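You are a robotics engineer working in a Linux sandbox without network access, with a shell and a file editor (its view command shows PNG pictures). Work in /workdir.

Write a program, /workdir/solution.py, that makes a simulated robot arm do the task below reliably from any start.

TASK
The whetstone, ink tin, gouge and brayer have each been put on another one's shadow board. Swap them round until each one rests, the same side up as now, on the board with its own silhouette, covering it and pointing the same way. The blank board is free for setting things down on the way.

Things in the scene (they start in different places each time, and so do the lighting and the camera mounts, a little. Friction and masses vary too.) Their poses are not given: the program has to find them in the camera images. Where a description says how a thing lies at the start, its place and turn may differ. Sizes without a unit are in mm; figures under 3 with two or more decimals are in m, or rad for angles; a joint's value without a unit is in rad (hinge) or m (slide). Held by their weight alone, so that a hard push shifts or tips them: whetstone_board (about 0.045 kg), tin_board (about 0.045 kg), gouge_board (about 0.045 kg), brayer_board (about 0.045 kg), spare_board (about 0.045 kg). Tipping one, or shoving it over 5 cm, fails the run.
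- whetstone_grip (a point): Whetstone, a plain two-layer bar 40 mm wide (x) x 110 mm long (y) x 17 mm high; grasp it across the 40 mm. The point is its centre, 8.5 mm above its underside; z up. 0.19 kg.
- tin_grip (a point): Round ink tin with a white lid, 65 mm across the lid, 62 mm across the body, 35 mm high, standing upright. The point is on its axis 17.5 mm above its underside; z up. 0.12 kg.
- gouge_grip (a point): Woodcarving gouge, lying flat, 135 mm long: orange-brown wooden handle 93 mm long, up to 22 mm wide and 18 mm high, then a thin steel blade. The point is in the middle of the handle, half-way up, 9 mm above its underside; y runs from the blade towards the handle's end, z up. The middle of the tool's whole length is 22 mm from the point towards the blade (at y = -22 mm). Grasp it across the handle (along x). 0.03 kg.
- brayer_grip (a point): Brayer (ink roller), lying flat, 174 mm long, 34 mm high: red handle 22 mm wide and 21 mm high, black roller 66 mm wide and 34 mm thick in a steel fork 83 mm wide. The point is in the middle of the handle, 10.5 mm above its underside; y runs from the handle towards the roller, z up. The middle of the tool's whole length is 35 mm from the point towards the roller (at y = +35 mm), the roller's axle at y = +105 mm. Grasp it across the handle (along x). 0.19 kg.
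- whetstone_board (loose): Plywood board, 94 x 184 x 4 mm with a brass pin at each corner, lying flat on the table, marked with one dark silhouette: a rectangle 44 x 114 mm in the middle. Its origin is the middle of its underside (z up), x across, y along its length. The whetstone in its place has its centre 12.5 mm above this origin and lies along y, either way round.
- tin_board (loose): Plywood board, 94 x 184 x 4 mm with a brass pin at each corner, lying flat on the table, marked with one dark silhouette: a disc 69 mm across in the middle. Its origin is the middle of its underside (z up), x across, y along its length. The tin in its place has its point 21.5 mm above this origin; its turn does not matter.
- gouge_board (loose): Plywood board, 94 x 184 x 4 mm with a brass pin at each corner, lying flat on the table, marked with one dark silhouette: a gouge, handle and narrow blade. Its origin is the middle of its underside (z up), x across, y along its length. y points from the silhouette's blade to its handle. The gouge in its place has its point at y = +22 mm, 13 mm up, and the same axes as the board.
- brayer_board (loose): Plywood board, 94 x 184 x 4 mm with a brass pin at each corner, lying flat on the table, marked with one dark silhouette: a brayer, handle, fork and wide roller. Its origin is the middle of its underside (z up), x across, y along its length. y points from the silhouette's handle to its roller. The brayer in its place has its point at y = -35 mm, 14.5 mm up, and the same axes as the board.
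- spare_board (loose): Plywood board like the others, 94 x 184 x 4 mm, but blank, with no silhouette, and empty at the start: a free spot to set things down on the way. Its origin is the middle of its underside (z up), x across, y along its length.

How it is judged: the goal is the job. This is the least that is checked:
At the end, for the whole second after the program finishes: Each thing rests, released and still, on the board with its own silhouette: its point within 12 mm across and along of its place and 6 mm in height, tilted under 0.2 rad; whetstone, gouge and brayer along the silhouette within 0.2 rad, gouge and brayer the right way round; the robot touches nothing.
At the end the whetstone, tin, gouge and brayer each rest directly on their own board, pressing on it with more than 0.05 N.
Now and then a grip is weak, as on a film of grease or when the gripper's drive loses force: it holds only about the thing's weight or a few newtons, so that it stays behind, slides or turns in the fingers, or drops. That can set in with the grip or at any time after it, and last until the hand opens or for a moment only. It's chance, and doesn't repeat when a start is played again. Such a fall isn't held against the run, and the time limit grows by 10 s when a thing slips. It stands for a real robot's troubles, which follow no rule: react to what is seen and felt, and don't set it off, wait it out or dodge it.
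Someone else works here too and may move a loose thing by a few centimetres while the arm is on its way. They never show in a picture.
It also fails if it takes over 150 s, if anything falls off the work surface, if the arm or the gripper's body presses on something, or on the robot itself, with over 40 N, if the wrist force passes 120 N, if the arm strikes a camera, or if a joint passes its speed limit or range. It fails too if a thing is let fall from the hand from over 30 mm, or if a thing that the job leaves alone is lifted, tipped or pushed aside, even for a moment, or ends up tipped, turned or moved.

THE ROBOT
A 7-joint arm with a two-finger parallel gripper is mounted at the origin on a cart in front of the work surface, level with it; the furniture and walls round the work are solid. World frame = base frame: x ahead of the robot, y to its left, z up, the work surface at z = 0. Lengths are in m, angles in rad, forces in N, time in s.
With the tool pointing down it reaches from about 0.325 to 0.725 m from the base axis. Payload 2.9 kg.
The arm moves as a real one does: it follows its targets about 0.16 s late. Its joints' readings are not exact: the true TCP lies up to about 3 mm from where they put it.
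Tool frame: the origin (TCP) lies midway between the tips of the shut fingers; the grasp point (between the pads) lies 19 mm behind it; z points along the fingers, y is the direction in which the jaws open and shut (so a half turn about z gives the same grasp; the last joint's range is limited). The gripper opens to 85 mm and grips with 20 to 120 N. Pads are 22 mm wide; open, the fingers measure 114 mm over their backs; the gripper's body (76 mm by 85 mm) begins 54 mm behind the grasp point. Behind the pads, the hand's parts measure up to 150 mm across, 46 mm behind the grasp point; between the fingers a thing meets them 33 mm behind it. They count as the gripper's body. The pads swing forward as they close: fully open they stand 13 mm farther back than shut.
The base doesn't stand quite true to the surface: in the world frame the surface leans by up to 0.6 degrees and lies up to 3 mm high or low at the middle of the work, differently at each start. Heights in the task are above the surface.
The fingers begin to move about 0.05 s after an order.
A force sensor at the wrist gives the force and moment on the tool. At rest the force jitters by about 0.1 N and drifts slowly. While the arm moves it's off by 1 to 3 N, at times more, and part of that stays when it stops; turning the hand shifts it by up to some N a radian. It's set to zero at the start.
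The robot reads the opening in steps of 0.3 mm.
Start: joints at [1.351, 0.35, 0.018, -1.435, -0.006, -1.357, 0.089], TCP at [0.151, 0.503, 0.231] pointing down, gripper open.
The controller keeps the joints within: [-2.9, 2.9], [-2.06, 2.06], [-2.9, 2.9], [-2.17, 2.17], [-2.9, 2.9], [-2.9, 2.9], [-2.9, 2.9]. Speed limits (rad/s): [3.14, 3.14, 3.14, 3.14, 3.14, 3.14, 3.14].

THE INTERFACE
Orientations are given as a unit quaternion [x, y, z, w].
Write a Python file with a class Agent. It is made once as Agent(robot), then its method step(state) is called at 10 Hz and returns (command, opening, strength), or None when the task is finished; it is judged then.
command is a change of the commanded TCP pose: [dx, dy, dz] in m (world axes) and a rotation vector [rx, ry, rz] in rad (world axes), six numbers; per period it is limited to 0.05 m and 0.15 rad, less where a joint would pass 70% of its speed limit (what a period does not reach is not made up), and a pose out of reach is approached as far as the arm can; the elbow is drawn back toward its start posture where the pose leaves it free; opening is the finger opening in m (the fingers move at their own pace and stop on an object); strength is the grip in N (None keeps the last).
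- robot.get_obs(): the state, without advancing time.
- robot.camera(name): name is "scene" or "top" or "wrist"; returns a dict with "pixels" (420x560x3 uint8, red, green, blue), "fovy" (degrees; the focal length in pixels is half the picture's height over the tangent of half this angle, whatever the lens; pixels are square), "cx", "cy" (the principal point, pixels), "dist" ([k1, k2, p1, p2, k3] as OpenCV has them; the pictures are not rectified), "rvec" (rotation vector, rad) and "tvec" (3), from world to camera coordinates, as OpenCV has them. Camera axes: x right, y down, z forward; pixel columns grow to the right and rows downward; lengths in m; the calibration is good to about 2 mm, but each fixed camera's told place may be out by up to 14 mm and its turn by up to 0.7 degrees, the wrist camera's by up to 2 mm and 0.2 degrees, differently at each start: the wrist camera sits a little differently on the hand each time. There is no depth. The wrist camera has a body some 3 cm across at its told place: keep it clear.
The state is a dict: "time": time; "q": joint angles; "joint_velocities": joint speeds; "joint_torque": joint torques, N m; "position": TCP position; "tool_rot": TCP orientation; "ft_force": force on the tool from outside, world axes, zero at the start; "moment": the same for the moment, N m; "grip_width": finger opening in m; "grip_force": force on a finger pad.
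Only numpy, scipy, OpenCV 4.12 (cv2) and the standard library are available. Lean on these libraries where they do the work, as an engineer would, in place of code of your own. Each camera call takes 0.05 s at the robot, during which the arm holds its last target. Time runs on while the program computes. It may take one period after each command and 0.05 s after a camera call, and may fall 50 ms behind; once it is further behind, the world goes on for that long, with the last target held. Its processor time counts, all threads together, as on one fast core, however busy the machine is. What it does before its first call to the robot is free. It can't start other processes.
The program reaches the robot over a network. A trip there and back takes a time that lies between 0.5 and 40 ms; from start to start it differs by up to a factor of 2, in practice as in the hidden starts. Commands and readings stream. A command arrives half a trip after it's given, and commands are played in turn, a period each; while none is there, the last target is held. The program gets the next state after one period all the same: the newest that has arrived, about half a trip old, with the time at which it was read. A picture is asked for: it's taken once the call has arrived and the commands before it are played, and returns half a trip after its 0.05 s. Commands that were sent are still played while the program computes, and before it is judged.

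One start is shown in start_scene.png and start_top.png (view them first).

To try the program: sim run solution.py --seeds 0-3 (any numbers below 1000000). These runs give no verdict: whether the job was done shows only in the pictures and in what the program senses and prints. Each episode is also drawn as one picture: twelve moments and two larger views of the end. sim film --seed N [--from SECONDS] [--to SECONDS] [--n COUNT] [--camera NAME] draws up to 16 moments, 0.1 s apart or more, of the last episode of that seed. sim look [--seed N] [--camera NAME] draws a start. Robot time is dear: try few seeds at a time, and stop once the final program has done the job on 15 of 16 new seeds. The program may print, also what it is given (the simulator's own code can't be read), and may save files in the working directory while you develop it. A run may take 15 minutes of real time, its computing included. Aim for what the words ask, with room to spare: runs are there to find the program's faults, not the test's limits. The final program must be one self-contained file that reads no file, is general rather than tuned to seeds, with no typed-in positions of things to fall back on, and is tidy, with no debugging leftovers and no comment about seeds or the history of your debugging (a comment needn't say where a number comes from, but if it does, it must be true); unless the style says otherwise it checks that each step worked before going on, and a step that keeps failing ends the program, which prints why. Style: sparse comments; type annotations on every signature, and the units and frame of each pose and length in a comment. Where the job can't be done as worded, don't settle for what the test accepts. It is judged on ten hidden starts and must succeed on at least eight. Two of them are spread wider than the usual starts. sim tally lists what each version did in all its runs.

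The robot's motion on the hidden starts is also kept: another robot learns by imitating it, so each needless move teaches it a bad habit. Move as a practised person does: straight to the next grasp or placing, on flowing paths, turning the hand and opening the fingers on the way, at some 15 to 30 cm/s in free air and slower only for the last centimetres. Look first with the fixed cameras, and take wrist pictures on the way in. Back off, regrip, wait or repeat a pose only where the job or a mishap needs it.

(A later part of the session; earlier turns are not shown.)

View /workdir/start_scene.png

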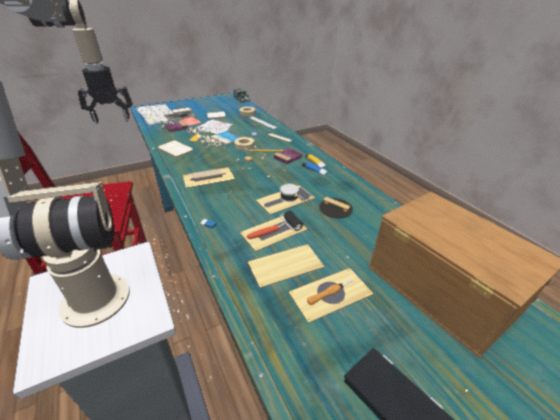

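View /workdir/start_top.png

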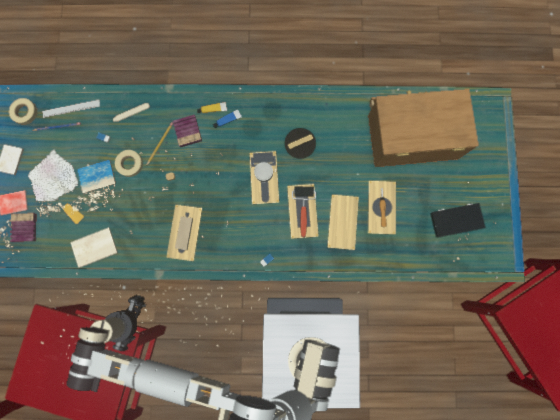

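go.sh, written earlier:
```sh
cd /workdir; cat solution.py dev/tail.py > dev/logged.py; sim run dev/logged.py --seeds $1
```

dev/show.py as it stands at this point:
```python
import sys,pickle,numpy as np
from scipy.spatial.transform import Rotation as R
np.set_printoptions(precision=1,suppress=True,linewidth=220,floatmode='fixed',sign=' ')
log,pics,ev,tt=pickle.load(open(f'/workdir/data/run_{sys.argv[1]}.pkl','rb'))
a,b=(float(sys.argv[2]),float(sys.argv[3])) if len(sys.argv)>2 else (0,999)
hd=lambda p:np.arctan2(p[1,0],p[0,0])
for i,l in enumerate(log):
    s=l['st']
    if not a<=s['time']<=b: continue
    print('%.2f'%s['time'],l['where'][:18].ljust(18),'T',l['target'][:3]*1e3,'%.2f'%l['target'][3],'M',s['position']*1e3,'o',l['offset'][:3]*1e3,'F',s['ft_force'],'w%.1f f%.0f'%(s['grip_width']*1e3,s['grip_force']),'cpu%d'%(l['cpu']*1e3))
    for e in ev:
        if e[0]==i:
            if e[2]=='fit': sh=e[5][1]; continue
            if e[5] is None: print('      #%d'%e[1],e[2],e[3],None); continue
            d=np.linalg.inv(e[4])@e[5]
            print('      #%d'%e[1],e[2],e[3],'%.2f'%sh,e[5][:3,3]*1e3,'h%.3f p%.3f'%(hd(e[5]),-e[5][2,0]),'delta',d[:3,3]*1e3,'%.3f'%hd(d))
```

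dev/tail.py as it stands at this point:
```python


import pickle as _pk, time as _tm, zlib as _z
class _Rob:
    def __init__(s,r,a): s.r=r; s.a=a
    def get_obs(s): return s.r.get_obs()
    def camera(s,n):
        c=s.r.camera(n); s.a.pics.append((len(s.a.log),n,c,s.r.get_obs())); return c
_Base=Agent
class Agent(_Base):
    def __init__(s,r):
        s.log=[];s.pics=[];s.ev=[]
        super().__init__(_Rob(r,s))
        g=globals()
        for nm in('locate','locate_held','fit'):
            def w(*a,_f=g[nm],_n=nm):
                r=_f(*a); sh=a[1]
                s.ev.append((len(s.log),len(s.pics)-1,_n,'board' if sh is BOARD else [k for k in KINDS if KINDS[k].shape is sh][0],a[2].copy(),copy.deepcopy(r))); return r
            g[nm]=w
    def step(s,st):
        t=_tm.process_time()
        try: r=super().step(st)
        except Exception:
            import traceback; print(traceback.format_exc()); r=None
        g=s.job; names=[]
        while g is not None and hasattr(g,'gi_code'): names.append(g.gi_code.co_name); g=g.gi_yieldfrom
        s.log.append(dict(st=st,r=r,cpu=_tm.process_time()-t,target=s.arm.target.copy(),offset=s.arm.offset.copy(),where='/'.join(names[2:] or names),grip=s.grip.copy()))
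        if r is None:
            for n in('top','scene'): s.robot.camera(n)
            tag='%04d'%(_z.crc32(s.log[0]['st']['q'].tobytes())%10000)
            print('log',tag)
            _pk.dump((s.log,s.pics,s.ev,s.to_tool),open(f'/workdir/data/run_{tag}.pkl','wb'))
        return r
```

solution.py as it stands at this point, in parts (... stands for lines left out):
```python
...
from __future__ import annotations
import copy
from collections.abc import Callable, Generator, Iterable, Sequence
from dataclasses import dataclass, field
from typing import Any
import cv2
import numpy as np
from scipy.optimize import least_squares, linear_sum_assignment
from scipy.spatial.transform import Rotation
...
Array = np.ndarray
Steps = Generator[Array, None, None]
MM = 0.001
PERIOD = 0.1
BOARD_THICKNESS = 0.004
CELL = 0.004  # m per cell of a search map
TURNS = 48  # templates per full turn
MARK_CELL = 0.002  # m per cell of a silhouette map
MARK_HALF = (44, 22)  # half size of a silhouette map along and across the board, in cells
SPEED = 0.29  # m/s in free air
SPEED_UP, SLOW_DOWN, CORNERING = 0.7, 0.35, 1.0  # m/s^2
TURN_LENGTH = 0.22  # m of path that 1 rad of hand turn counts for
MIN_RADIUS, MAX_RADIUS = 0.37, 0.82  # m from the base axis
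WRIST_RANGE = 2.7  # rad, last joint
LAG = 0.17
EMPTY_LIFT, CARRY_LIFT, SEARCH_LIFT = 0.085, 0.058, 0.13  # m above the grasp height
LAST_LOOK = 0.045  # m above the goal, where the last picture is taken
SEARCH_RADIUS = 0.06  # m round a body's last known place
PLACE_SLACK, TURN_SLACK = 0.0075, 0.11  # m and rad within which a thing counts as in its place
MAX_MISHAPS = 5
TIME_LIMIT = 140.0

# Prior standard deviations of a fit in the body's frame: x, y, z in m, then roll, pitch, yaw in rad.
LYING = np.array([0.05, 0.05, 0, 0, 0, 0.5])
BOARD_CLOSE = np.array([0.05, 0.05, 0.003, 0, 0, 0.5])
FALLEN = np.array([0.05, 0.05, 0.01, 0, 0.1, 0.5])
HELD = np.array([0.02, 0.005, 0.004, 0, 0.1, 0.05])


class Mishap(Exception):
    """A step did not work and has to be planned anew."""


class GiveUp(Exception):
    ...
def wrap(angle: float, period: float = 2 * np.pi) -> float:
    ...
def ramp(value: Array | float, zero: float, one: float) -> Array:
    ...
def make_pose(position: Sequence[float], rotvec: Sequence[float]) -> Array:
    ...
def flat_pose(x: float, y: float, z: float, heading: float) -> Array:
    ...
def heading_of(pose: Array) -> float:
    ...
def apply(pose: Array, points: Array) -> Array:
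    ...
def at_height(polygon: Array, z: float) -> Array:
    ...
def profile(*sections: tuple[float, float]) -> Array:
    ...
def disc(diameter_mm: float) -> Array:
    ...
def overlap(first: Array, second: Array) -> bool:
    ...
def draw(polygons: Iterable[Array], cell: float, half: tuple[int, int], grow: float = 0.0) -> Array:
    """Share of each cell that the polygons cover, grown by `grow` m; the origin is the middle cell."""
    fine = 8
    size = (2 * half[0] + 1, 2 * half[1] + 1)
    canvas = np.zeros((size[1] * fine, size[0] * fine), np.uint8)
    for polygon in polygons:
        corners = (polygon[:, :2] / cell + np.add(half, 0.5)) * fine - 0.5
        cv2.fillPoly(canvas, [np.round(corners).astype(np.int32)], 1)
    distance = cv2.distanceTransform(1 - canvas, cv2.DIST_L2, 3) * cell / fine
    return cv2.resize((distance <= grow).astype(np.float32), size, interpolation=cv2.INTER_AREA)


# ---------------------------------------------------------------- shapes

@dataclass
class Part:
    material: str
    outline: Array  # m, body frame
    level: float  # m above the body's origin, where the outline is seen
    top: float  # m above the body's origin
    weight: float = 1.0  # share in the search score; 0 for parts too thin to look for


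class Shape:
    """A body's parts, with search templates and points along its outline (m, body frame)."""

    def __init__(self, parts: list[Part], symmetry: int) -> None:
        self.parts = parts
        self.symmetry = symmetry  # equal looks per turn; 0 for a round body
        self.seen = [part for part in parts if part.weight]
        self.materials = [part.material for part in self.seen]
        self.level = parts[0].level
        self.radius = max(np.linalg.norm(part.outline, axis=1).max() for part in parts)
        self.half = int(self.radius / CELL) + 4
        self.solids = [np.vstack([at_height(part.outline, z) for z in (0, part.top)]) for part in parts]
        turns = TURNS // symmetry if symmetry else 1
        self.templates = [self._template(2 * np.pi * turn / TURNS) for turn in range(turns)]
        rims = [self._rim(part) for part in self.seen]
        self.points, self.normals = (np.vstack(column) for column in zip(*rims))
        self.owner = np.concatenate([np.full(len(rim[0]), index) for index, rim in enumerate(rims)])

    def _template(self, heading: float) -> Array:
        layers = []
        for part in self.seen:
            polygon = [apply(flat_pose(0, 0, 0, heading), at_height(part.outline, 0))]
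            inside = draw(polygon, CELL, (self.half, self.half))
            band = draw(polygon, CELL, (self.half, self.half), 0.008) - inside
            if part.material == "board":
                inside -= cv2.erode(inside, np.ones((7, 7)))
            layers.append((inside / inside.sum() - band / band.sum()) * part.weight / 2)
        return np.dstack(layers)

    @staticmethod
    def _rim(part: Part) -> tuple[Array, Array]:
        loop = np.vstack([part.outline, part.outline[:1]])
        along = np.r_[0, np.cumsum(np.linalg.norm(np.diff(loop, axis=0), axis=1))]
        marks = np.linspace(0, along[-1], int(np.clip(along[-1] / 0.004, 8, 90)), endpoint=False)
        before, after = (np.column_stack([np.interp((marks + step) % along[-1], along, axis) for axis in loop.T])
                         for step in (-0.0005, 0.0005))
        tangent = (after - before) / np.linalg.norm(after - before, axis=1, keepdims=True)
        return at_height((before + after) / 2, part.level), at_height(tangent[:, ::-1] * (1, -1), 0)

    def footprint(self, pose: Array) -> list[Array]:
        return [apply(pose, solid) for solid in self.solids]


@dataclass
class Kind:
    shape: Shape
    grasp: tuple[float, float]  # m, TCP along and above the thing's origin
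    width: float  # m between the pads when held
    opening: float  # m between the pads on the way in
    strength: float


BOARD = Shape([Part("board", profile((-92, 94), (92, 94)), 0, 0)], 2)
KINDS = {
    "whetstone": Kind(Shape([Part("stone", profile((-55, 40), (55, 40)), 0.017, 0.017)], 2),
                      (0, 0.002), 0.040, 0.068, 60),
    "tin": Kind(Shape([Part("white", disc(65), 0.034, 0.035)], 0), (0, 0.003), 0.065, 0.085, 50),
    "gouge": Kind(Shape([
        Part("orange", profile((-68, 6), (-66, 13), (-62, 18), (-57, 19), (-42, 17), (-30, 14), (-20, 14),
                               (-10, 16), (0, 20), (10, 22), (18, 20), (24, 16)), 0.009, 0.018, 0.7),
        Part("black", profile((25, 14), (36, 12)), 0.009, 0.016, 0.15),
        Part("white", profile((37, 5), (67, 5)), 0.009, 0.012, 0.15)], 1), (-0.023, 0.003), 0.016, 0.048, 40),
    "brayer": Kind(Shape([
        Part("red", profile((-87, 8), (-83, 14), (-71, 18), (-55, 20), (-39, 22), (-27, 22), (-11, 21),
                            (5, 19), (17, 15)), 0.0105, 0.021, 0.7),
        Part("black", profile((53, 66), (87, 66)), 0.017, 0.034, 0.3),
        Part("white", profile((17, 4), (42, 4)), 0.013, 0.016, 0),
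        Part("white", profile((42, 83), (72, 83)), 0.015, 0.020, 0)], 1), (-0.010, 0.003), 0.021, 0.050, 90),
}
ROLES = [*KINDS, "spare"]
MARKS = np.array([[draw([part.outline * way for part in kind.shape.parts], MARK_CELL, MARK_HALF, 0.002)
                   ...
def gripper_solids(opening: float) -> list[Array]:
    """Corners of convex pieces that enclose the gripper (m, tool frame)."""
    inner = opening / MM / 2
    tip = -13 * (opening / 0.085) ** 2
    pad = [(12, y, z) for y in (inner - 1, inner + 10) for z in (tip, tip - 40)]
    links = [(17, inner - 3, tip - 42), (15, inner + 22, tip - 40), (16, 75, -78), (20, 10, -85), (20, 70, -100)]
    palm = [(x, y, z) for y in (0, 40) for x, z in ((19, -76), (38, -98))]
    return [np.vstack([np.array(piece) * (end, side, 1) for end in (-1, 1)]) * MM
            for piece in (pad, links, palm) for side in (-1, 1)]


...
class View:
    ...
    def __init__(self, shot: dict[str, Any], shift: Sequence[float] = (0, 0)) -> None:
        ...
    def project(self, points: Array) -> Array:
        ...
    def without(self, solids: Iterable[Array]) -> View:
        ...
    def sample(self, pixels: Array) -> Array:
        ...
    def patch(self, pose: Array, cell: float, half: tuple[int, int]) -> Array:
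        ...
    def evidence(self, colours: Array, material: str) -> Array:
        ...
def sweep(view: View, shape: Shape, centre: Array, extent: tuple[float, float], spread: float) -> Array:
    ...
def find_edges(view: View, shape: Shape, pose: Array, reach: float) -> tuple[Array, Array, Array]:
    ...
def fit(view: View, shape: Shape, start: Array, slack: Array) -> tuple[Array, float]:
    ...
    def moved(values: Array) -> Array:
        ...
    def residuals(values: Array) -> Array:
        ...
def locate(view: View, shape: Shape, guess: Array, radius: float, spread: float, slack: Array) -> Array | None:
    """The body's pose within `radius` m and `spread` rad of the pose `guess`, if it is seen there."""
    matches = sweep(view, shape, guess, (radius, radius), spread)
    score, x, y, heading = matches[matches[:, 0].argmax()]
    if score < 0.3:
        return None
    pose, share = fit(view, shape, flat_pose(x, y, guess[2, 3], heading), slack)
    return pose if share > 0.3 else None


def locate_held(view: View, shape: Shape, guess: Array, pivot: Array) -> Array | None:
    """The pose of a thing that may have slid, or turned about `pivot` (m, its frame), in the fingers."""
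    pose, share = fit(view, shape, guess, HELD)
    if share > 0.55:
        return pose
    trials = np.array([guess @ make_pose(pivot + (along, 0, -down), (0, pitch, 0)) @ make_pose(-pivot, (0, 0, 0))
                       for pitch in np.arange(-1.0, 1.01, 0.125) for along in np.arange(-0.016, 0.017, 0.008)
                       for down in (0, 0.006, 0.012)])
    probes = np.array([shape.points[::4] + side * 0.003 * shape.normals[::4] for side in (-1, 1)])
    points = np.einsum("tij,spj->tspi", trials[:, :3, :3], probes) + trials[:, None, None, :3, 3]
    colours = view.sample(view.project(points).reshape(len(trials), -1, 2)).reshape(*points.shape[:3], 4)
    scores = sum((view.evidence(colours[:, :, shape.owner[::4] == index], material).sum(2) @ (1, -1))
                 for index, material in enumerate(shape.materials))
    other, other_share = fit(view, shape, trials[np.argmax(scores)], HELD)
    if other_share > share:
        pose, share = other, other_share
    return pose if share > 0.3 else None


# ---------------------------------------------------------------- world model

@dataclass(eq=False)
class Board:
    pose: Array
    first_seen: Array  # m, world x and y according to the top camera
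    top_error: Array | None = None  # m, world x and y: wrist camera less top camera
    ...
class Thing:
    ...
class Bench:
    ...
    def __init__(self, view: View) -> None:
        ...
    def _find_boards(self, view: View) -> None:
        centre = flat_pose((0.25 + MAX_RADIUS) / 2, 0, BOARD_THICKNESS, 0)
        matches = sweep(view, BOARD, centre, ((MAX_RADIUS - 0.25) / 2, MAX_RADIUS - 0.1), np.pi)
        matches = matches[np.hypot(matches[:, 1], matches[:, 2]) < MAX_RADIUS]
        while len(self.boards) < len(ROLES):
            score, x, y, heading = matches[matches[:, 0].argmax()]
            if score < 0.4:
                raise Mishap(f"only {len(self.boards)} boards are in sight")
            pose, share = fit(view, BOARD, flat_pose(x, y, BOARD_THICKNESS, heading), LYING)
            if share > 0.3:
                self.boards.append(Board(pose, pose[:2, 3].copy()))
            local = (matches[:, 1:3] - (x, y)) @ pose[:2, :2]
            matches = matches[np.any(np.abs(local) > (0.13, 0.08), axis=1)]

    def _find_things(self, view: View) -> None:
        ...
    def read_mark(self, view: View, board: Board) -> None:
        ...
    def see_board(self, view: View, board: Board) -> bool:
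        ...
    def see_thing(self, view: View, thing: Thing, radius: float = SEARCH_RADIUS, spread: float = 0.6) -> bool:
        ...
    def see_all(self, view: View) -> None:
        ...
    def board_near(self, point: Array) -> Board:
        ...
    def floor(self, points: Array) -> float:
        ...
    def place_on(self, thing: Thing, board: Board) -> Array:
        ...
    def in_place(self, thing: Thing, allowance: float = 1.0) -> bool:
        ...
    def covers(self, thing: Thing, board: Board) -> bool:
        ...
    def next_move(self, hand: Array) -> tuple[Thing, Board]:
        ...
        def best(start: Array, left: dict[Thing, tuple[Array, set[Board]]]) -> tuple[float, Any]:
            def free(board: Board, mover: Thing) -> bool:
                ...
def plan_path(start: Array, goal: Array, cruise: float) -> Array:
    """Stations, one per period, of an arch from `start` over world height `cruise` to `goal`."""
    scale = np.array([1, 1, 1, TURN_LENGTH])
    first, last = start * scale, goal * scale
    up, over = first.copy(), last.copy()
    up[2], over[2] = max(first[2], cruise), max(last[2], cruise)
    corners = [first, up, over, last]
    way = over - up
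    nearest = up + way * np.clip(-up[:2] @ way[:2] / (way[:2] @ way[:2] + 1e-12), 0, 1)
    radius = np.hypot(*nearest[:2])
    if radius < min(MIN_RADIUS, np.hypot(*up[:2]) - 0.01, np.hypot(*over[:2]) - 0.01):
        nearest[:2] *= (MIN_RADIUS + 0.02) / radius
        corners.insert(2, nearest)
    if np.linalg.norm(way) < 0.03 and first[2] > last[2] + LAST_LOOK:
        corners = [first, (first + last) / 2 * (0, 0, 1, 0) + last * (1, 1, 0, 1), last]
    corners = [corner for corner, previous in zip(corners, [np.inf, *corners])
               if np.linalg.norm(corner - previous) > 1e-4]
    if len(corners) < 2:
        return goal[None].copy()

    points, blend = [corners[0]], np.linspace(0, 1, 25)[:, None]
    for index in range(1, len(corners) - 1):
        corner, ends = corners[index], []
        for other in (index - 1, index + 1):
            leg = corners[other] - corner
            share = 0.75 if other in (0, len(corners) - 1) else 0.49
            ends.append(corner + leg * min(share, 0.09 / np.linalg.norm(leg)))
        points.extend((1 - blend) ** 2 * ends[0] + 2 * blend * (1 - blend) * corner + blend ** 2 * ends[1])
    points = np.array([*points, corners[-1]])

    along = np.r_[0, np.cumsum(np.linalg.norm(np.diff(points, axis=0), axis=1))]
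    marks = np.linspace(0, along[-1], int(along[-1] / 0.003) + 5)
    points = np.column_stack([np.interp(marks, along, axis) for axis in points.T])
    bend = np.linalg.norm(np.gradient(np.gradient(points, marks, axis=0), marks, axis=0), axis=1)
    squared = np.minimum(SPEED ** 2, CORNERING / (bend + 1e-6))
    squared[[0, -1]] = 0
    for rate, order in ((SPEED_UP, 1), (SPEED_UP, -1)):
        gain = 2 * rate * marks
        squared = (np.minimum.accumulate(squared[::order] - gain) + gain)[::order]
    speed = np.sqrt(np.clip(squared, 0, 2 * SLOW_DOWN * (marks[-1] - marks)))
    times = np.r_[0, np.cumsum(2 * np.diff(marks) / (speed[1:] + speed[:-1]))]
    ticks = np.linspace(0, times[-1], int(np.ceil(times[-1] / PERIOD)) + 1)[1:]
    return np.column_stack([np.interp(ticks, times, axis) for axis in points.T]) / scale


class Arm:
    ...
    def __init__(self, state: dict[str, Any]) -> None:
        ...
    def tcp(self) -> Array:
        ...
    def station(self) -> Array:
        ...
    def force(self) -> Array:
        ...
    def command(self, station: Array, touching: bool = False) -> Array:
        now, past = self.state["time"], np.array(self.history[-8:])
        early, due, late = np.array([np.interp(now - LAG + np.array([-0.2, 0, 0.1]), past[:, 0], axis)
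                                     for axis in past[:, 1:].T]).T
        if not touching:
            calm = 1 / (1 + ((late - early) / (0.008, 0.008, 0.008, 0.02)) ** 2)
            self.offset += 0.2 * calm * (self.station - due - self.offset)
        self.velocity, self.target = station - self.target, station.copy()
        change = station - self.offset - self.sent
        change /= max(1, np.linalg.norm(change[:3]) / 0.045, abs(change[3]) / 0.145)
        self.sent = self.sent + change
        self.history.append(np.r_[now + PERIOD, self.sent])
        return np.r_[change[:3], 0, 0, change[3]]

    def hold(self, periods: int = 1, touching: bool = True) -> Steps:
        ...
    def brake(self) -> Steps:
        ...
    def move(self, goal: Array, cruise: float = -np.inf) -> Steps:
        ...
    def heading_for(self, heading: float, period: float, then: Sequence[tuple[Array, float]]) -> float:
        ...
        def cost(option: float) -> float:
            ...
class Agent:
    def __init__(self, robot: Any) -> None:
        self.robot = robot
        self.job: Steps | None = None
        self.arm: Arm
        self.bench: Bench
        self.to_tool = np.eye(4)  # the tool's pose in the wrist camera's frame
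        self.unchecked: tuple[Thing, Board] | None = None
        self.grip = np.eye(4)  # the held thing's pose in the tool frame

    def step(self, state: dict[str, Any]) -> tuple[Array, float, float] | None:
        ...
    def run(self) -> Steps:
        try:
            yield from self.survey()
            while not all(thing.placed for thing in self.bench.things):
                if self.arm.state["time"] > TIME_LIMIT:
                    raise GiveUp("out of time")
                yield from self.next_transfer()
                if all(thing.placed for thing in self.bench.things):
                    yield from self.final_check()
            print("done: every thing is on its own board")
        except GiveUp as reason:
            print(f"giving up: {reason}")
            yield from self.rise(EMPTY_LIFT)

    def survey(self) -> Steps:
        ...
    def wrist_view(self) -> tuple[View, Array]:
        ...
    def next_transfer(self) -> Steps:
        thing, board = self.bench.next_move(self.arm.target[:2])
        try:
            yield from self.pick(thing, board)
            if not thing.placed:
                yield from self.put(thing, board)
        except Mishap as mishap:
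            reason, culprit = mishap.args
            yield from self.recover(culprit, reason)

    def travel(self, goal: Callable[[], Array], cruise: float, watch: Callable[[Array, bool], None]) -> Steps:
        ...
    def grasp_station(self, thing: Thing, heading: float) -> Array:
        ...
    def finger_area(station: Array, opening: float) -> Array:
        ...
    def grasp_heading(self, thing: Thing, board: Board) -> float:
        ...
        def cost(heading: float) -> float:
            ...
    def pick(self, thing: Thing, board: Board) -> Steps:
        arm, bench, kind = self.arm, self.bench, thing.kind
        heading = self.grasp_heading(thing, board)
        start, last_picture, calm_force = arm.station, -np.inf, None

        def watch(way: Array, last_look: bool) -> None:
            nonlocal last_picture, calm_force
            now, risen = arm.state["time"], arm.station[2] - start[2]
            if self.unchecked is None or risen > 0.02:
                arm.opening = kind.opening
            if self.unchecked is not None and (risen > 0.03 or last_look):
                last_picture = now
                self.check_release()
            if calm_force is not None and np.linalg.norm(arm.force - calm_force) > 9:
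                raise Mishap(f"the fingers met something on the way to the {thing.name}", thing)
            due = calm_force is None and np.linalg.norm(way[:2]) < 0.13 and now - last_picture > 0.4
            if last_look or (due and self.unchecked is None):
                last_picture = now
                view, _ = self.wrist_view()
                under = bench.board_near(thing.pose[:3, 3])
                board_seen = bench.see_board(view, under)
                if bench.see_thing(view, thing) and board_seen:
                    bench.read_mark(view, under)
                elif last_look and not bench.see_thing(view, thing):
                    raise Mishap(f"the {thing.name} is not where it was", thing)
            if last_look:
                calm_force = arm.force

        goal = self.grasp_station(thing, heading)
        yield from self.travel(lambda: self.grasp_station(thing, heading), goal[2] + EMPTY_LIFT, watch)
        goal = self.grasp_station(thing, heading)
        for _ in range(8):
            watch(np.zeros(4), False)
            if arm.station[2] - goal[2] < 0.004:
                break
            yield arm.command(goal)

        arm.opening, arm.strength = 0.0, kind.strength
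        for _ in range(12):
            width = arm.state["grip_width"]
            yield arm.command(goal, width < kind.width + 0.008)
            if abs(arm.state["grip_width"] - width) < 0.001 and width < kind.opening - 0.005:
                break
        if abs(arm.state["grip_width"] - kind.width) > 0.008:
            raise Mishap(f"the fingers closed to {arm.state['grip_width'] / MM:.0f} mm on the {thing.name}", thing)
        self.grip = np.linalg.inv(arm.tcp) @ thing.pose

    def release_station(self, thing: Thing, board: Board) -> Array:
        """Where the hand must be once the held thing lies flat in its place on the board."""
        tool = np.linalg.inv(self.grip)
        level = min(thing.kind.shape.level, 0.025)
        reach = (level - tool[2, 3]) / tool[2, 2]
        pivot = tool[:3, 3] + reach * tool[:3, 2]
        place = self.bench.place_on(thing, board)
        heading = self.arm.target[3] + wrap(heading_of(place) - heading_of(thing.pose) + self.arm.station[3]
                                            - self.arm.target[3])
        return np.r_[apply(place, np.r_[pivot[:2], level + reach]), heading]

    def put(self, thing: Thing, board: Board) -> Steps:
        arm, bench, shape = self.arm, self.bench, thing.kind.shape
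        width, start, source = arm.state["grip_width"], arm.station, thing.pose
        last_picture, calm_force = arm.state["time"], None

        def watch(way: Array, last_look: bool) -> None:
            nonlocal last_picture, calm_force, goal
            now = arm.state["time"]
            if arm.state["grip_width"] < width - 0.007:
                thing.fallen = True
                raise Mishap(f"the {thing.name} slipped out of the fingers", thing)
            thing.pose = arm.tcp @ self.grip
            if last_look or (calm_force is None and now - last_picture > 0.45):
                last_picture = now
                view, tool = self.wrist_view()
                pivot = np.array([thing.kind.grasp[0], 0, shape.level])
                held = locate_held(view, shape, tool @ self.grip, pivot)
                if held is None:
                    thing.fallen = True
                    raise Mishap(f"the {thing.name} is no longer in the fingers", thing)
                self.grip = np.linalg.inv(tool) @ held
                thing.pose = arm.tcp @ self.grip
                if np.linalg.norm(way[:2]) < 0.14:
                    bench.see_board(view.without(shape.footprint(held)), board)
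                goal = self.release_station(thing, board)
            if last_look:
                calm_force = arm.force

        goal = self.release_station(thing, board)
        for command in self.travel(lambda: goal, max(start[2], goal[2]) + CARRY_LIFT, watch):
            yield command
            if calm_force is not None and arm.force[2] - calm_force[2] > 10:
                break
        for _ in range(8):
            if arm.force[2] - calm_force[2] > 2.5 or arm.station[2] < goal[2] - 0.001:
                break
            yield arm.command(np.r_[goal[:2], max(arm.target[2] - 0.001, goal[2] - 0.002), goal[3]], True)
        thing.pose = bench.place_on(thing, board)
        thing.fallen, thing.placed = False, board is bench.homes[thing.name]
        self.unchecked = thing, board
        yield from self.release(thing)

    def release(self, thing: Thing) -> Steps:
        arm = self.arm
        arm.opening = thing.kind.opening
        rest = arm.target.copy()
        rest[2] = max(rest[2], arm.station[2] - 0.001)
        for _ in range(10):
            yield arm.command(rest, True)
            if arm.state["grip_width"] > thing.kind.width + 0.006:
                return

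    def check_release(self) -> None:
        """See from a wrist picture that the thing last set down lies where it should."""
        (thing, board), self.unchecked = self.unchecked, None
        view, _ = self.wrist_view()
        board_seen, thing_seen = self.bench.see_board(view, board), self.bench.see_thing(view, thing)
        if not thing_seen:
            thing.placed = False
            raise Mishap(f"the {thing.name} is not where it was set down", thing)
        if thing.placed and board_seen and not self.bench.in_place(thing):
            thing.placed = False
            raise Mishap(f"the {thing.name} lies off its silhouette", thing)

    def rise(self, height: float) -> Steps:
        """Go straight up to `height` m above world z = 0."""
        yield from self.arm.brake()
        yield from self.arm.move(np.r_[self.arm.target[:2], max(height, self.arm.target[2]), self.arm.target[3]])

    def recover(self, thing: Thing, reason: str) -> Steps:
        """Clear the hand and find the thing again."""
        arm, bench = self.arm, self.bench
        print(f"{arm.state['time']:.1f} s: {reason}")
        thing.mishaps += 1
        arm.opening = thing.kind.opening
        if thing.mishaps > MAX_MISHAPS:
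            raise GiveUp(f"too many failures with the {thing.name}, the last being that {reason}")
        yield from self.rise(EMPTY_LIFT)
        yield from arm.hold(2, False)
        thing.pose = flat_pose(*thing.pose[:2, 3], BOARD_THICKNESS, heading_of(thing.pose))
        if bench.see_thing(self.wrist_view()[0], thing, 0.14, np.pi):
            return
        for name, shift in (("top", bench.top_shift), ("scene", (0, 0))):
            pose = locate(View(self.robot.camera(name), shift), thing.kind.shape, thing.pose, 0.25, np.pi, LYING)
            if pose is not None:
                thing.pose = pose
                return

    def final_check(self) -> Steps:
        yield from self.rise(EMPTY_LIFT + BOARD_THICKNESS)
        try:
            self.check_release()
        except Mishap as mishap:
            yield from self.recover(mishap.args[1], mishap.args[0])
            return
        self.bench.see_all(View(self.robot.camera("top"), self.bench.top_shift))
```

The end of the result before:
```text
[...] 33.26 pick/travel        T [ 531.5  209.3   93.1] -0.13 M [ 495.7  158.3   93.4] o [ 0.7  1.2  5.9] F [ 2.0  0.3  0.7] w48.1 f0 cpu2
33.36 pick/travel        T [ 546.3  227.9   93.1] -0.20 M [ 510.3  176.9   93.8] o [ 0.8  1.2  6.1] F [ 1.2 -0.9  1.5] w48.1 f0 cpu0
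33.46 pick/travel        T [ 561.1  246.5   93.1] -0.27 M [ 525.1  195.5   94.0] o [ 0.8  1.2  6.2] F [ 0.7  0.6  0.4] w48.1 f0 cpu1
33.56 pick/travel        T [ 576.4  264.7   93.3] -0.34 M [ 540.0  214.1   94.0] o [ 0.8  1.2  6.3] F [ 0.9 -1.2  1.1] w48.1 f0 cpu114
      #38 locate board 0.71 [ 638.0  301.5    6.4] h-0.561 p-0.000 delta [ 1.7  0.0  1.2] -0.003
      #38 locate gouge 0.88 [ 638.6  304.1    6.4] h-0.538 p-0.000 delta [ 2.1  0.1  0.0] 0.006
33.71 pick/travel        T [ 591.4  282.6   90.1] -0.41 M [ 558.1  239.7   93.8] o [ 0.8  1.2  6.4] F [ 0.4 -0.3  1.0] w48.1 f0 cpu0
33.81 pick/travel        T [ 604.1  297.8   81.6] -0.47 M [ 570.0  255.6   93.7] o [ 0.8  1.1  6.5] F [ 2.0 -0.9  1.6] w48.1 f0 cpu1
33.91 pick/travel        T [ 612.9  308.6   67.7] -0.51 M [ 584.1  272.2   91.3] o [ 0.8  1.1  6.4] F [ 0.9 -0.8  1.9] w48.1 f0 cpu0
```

```bash
cd /workdir; cat > dev/pics.py <<'E'
import sys;sys.path.insert(0,'/workdir')
import pickle,numpy as np,cv2,solution as S
log,pics,ev,tt=pickle.load(open(f'/workdir/data/run_{sys.argv[1]}.pkl','rb'))
out=[]
for k in map(int,sys.argv[2].split(',')):
    i,n,c,o=pics[k]; v=S.View(c); im=c['pixels'][...,::-1].copy()
    for e in ev:
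        if e[1]==k and e[2]!='fit':
            sh=S.BOARD if e[3]=='board' else S.KINDS[e[3]].shape
            p,col=(e[5],(255,0,255)) if e[5] is not None else (e[4],(0,255,255))
            for u in v.project(S.apply(p,sh.points)): cv2.circle(im,(int(u[0]+.5),int(u[1]+.5)),1,col,-1)
    cv2.putText(im,'#%d %.1f'%(k,o['time']),(5,20),0,.6,(255,255,255),2); out.append(im)
while len(out)%3: out.append(out[0]*0)
cv2.imwrite('/workdir/m.png',np.vstack([np.hstack(out[i:i+3]) for i in range(0,len(out),3)]))
E
python3 dev/pics.py 3819 4,5,6,19,10,12,23,24,25,29,34,36
```

View /workdir/m.png

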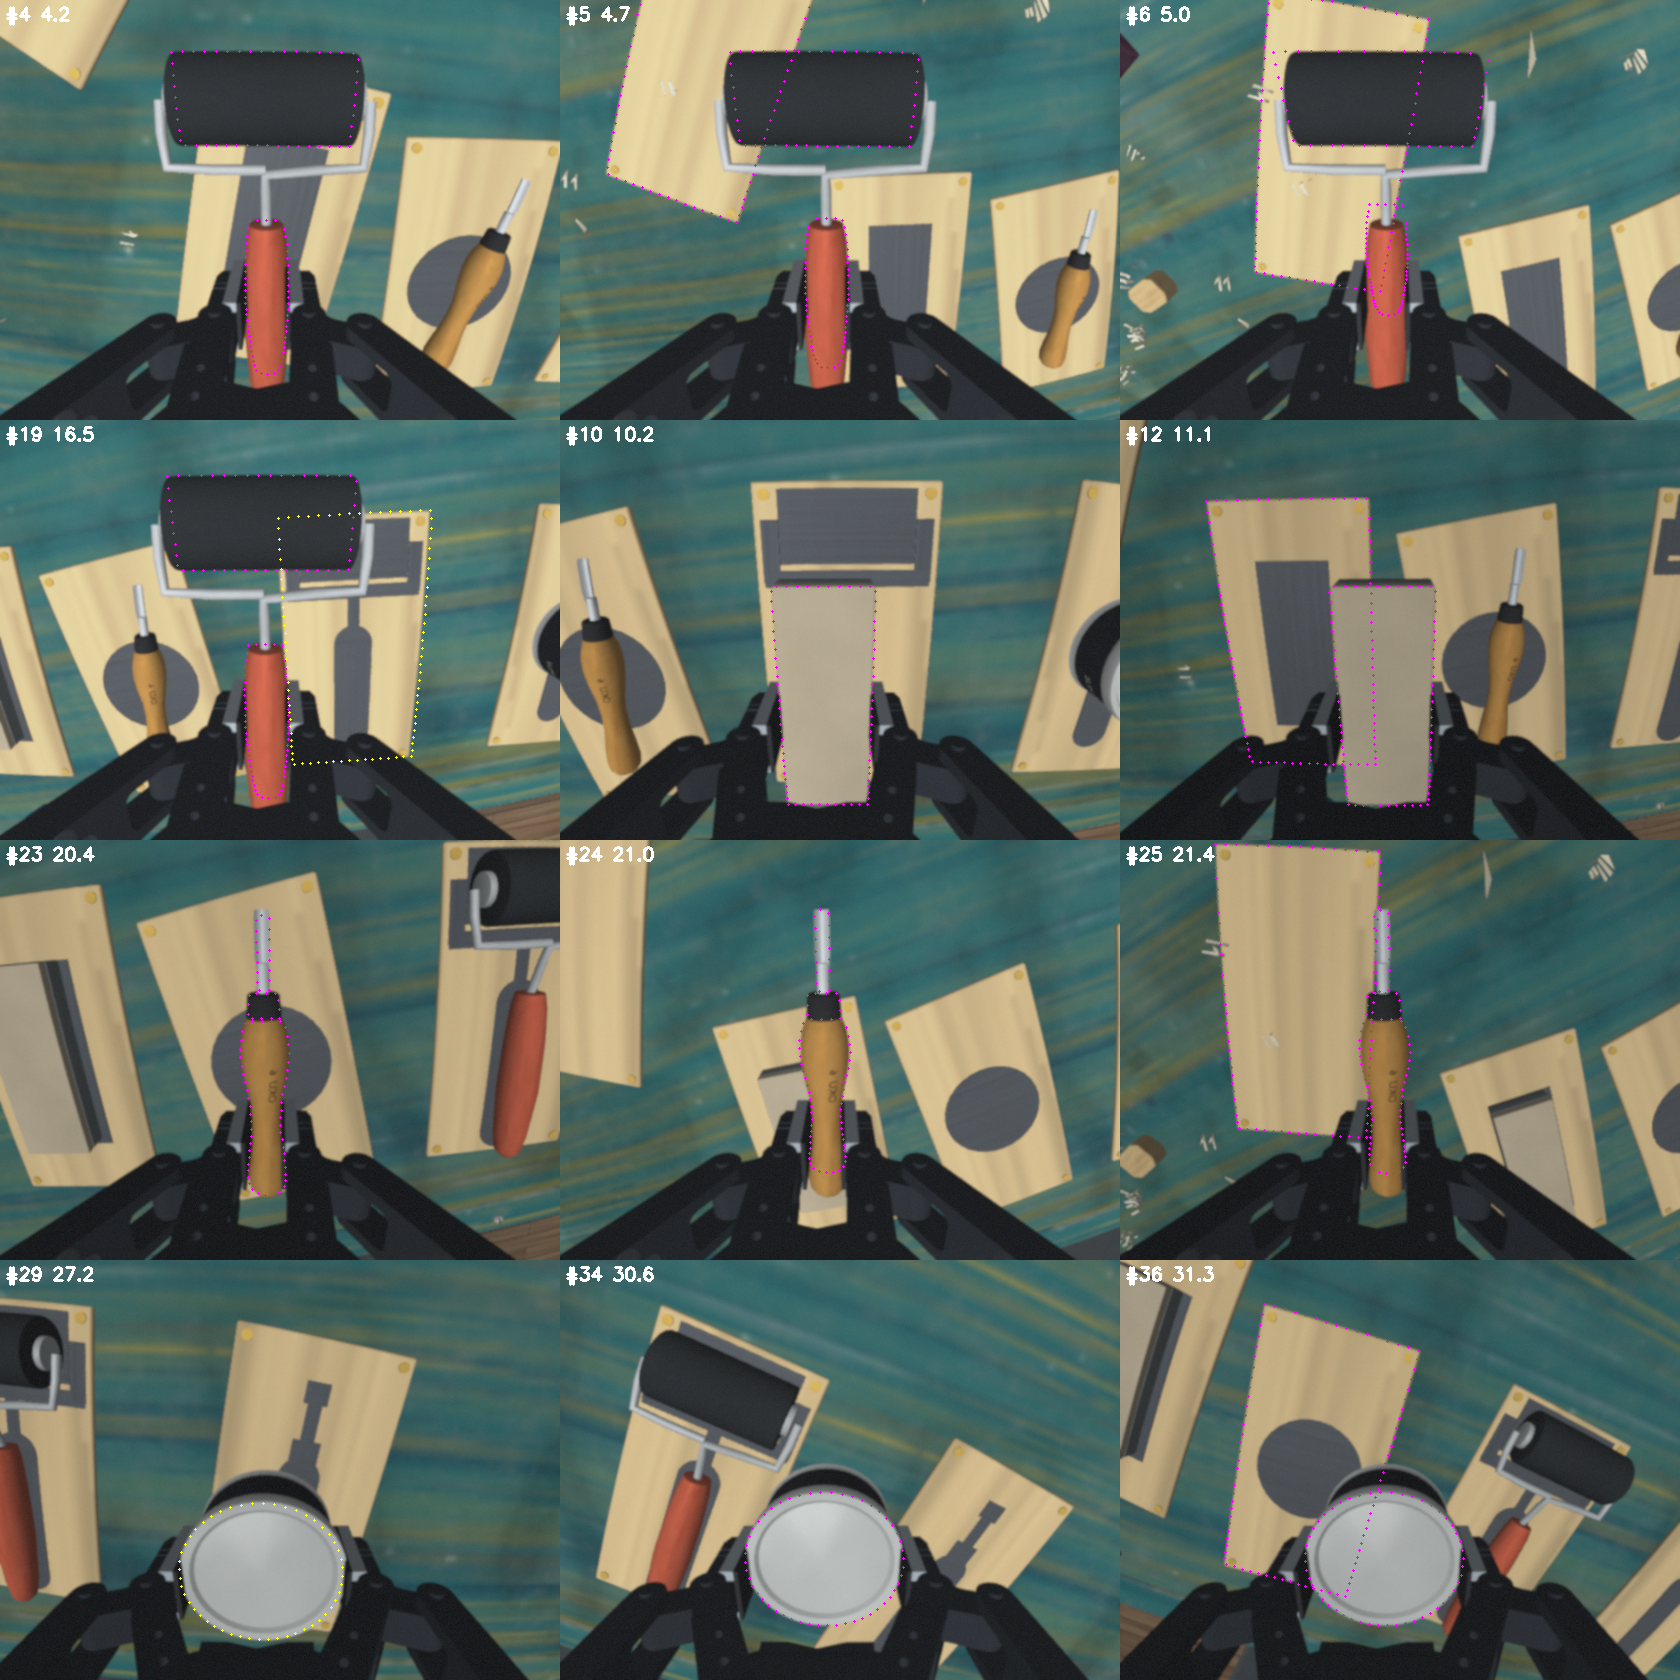

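```bash
cd /workdir; python3 - <<'E'
import re
s=open('solution.py').read()
def rep(a,b):
    global s
    assert s.count(a)==1,(s.count(a),a)
    s=s.replace(a,b)
def between(a,b,new):
    global s
    i=s.index(a); j=s.index(b,i); s=s[:i]+new+s[j:]
rep("HELD = np.array([0.02, 0.005, 0.004, 0, 0.1, 0.05])\n","")
rep("""too thin to look for
""","""too thin to look for
    drum: bool = False  # a cylinder lying across the body, whose ends are seen as arches
""")
rep("""        return at_height((before + after) / 2, part.level), at_height(tangent[:, ::-1] * (1, -1), 0)""",
"""        points = at_height((before + after) / 2, part.level)
        if part.drum:
            off_axle = points[:, 0] - part.outline[:, 0].mean()
            points[:, 2] += np.sqrt(np.maximum((part.top - part.level) ** 2 - off_axle ** 2, 0))
        return points, at_height(tangent[:, ::-1] * (1, -1), 0)""")
rep("0.017, 0.034, 0.3)","0.017, 0.034, 0.3, drum=True)")
rep("(0, 0.002), 0.040,","(0, 0.002), 0.039,"); rep("(0, 0.003), 0.065,","(0, 0.003), 0.062,"); rep("0.016, 0.048","0.014, 0.046"); rep("0.021, 0.050","0.018, 0.048")
rep("((19, -76), (38, -98))","((17, -78), (38, -100))")
rep("""    score, x, y, heading = matches[matches[:, 0].argmax()]
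    if score < 0.3:
        return None
    pose, share = fit(view, shape, flat_pose(x, y, guess[2, 3], heading), slack)
    return pose if share > 0.3 else None
""","""    distance = np.linalg.norm(matches[:, 1:3] - guess[:2, 3], axis=1)
    score, x, y, heading = matches[np.argmax(matches[:, 0] - 0.04 * distance / radius)]
    least = 0.2 if shape is BOARD else 0.3
    if score < least:
        return None
    pose, share = fit(view, shape, flat_pose(x, y, guess[2, 3], heading), slack)
    return pose if share > least else None
""")
between("def locate_held","# ---------------------------------------------------------------- world model",'''class Hold:
    """Where a thing sits in the hand, watched against the wrist picture taken when it was gripped."""

    def __init__(self, view: View, tool: Array, shape: Shape, pose: Array) -> None:
        self.shape = shape
        fitted, share = fit(view, shape, pose, LYING)
        self.first = np.linalg.inv(tool) @ (fitted if share > 0.2 else pose)  # thing to tool frame
        self.grip = self.first
        self.slipped = False
        self.found, self.edges, _ = find_edges(view, shape, tool @ self.grip, 0.004)

    def update(self, view: View, tool: Array) -> None:
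        found, edges, normals = find_edges(view, self.shape, tool @ self.grip, 0.004)
        steady = found & self.found & (np.abs(np.sum((edges - self.edges) * normals, axis=1)) < 2.0)
        if steady.sum() >= 0.6 * self.found.sum():
            return
        self.grip, self.slipped = self._search(view, tool), True
        self.found, self.edges, _ = find_edges(view, self.shape, tool @ self.grip, 0.004)

    def _search(self, view: View, tool: Array) -> Array:
        """The best of the poses (thing to tool frame) reached by sliding and turning between the pads."""
        pivot = apply(self.first, np.array([0, 0, self.shape.level])) * (0, 0, 1)
        moves = np.array(np.meshgrid(np.linspace(-0.02, 0.02, 9), np.linspace(0, 0.02, 5),
                                     np.linspace(-1.2, 1.2, 25))).reshape(3, -1).T
        trials = np.tile(np.eye(4), (len(moves), 1, 1))
        trials[:, :3, :3] = Rotation.from_euler("y", moves[:, 2:]).as_matrix()
        trials[:, :3, 3] = pivot - trials[:, :3, :3] @ pivot + moves @ ((1, 0, 0), (0, 0, 1), (0, 0, 0))
        trials = trials @ self.first
        owner, poses = self.shape.owner[::3], tool @ trials
        probes = np.array([self.shape.points[::3] + side * 0.002 * self.shape.normals[::3] for side in (-1, 1)])
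        points = np.einsum("tij,spj->tspi", poses[:, :3, :3], probes) + poses[:, None, None, :3, 3]
        colours = view.sample(view.project(points).reshape(len(trials), -1, 2)).reshape(*points.shape[:3], 4)
        signs = np.concatenate([view.evidence(colours[:, :, owner == index], material)
                                for index, material in enumerate(self.shape.materials)], axis=2)
        scores = np.mean(np.maximum(signs[:, 0], 0) * np.maximum(-signs[:, 1], 0), axis=1)
        return trials[np.argmax(scores - np.abs(moves) @ (2.0, 1.0, 0.03))]


''')
rep("min(share, 0.09 /","min(share, 0.075 /"); rep("share = 0.75 if","share = 0.7 if")
rep("""            calm = 1 / (1 + ((late - early) / (0.008, 0.008, 0.008, 0.02)) ** 2)""",
"""            motion = (late - early) / (0.008, 0.008, 0.008, 0.02)
            calm = 1 / (1 + motion ** 2 + 0.04 * motion @ motion)""")
rep("        self.grip = np.eye(4)  # the held thing's pose in the tool frame\n","")
rep("""            yield from self.pick(thing, board)
            if not thing.placed:
                yield from self.put(thing, board)""","""            yield from self.pick(thing, board)
            yield from self.put(thing, board)""")
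between("        for _ in range(8):\n            watch(np.zeros(4)","    def release(self",'''        for _ in range(8):
            watch(np.zeros(4), False)
            if arm.station[2] - goal[2] < 0.008:
                break
            yield arm.command(goal)

        arm.opening, arm.strength = 0.0, kind.strength
        for _ in range(12):
            width = arm.state["grip_width"]
            yield arm.command(goal, width < kind.width + 0.008)
            stalled = abs(arm.state["grip_width"] - width) < 0.001 and width < kind.opening - 0.005
            if stalled or arm.state["grip_force"] > 0.7 * kind.strength:
                break
        if abs(arm.state["grip_width"] - kind.width) > 0.008:
            raise Mishap(f"the fingers closed to {arm.state['grip_width'] / MM:.0f} mm on the {thing.name}", thing)

    def release_station(self, thing: Thing, hold: Hold, board: Board) -> Array:
        """Where the hand must be once the held thing lies flat in its place on the board."""
        tool = np.linalg.inv(hold.grip)
        level = min(hold.shape.level, 0.025)
        reach = (level - tool[2, 3]) / tool[2, 2]
        pivot = tool[:3, 3] + reach * tool[:3, 2]
        place = self.bench.place_on(thing, board)
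        heading = self.arm.station[3] + wrap(heading_of(place) - heading_of(thing.pose))
        return np.r_[apply(place, np.r_[pivot[:2], level + reach]), heading]

    def put(self, thing: Thing, board: Board) -> Steps:
        arm, bench, shape = self.arm, self.bench, thing.kind.shape
        hold = Hold(*self.wrist_view(), shape, thing.pose)
        width, last_picture, calm_force = arm.state["grip_width"], arm.state["time"], None

        def aim() -> tuple[Array, float]:
            """The release station, and how much lower (m) than at that station the thing now hangs."""
            thing.pose = arm.tcp @ hold.grip
            station = self.release_station(thing, hold, board)
            hang = np.vstack(shape.footprint(hold.grip))[:, 2].max() + station[2] * 0
            return station, (max(hang - station[2] + board.pose[2, 3], 0) + 0.008) * hold.slipped

        def check_grip() -> None:
            if arm.state["grip_width"] < width - 0.008:
                thing.pose, thing.fallen = arm.tcp @ hold.grip, True
                raise Mishap(f"the {thing.name} slipped out of the fingers", thing)

        def watch(way: Array, last_look: bool) -> None:
            nonlocal last_picture, calm_force, goal, sag
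            check_grip()
            now, near = arm.state["time"], np.linalg.norm(way[:2]) < 0.15
            if last_look or (calm_force is None and now - last_picture > (0.33 if near else 0.45)):
                last_picture = now
                view, tool = self.wrist_view()
                hold.update(view, tool)
                if near:
                    bench.see_board(view.without(shape.footprint(tool @ hold.grip)), board)
                goal, sag = aim()
            if last_look:
                calm_force = arm.force

        goal, sag = aim()
        cruise = max(arm.station[2], goal[2]) + CARRY_LIFT
        for command in self.travel(lambda: goal + (0, 0, sag, 0), cruise, watch):
            yield command
            if calm_force is not None and arm.force[2] - calm_force[2] > 6:
                break
        for _ in range(60):
            check_grip()
            push, above = arm.force[2] - calm_force[2], arm.station[2] - goal[2]
            if push > (2.5 if above < 0.004 else 12) or above < (-0.008 if hold.slipped else 0.0005):
                break
            if push > 2.5:
                arm.strength = 20.0  # lets a thing that hangs askew turn flat between the pads
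            depth = max(arm.target[2] - (0.0015 if push > 2.5 else 0.004),
                        goal[2] - (0.012 if hold.slipped else 0.002), arm.station[2] - 0.012)
            yield arm.command(np.r_[goal[:2], depth, goal[3]], True)
        thing.pose = bench.place_on(thing, board)
        thing.fallen, thing.placed = False, board is bench.homes[thing.name]
        self.unchecked = thing, board
        yield from self.release(thing)

''')
rep(" + station[2] * 0","")
rep("""        yield from self.rise(EMPTY_LIFT)
        yield from arm.hold(2""","""        yield from self.rise(EMPTY_LIFT + 0.008)
        yield from arm.hold(2""")
open('solution.py','w').write(s)
t=open('dev/tail.py').read()
t=t.replace("('locate','locate_held','fit')","('locate','fit')").replace(",grip=s.grip.copy()","")
t=t.replace("    def step(s,st):","""        ou=Hold.update
        def upd(h,view,tool):
            g0=tool@h.grip; f,e,n=find_edges(view,h.shape,g0,0.004); k=(f&h.found&(np.abs(np.sum((e-h.edges)*n,axis=1))<2)).sum()/max(1,h.found.sum()); n0=h.found.sum()
            ou(h,view,tool); nm=[k for k in KINDS if KINDS[k].shape is h.shape][0]
            s.ev.append((len(s.log),len(s.pics)-1,'fit',nm,g0,(g0,k)))
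            s.ev.append((len(s.log),len(s.pics)-1,'held%d'%n0,nm,tool@h.first,tool@h.grip))
        Hold.update=upd
    def step(s,st):""")
open('dev/tail.py','w').write(t)
E
bash dev/go.sh 1-4
```

```text
seed 1: stopped at 141.08 s: the program stopped with an error, or used up its computing time (141.08 s, 1.53 s of it while the program computed)
  peaks (forces smoothed over 0.04 s; joint_speed as a share of its limit): {'wrist_N': 19.12, 'joint_speed': 0.27}
  printed:
    Traceback (most recent call last):
      File "/workdir/dev/logged.py", line 1012, in step
        _pk.dump((s.log,s.pics,s.ev,s.to_tool),open(f'/workdir/data/run_{tag}.pkl','wb'))
        ~~~~~~~~^^^^^^^^^^^^^^^^^^^^^^^^^^^^^^^^^^^^^^^^^^^^^^^^^^^^^^^^^^^^^^^^^^^^^^^^^
    OSError: [Errno 27] File too large
    79.3 s: the tin slipped out of the fingers
    giving up: out of time
    log 9655
seed 2: ran (30.53 s, 0.28 s of it while the program computed)
  peaks (forces smoothed over 0.04 s; joint_speed as a share of its limit): {'wrist_N': 20.4, 'joint_speed': 0.23}
  printed:
    done: every thing is on its own board
    log 7989
seed 3: ran (45.39 s, 0.36 s of it while the program computed)
  peaks (forces smoothed over 0.04 s; joint_speed as a share of its limit): {'wrist_N': 18.01, 'joint_speed': 0.26}
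  printed:
    17.1 s: the whetstone slipped out of the fingers
    done: every thing is on its own board
    log 4816
seed 4: ran (46.01 s, 0.3 s of it while the program computed)
  peaks (forces smoothed over 0.04 s; joint_speed as a share of its limit): {'wrist_N': 20.38, 'joint_speed': 0.32}
  printed:
    16.4 s: the brayer slipped out of the fingers
    38.4 s: the gouge slipped out of the fingers
    done: every thing is on its own board
    log 9130
seed 1 drawn, picture: /workdir/pics/film_8_1.png
seed 2 drawn, picture: /workdir/pics/film_8_2.png
seed 3 drawn, picture: /workdir/pics/film_8_3.png
seed 4 drawn, picture: /workdir/pics/film_8_4.png
4 run
```

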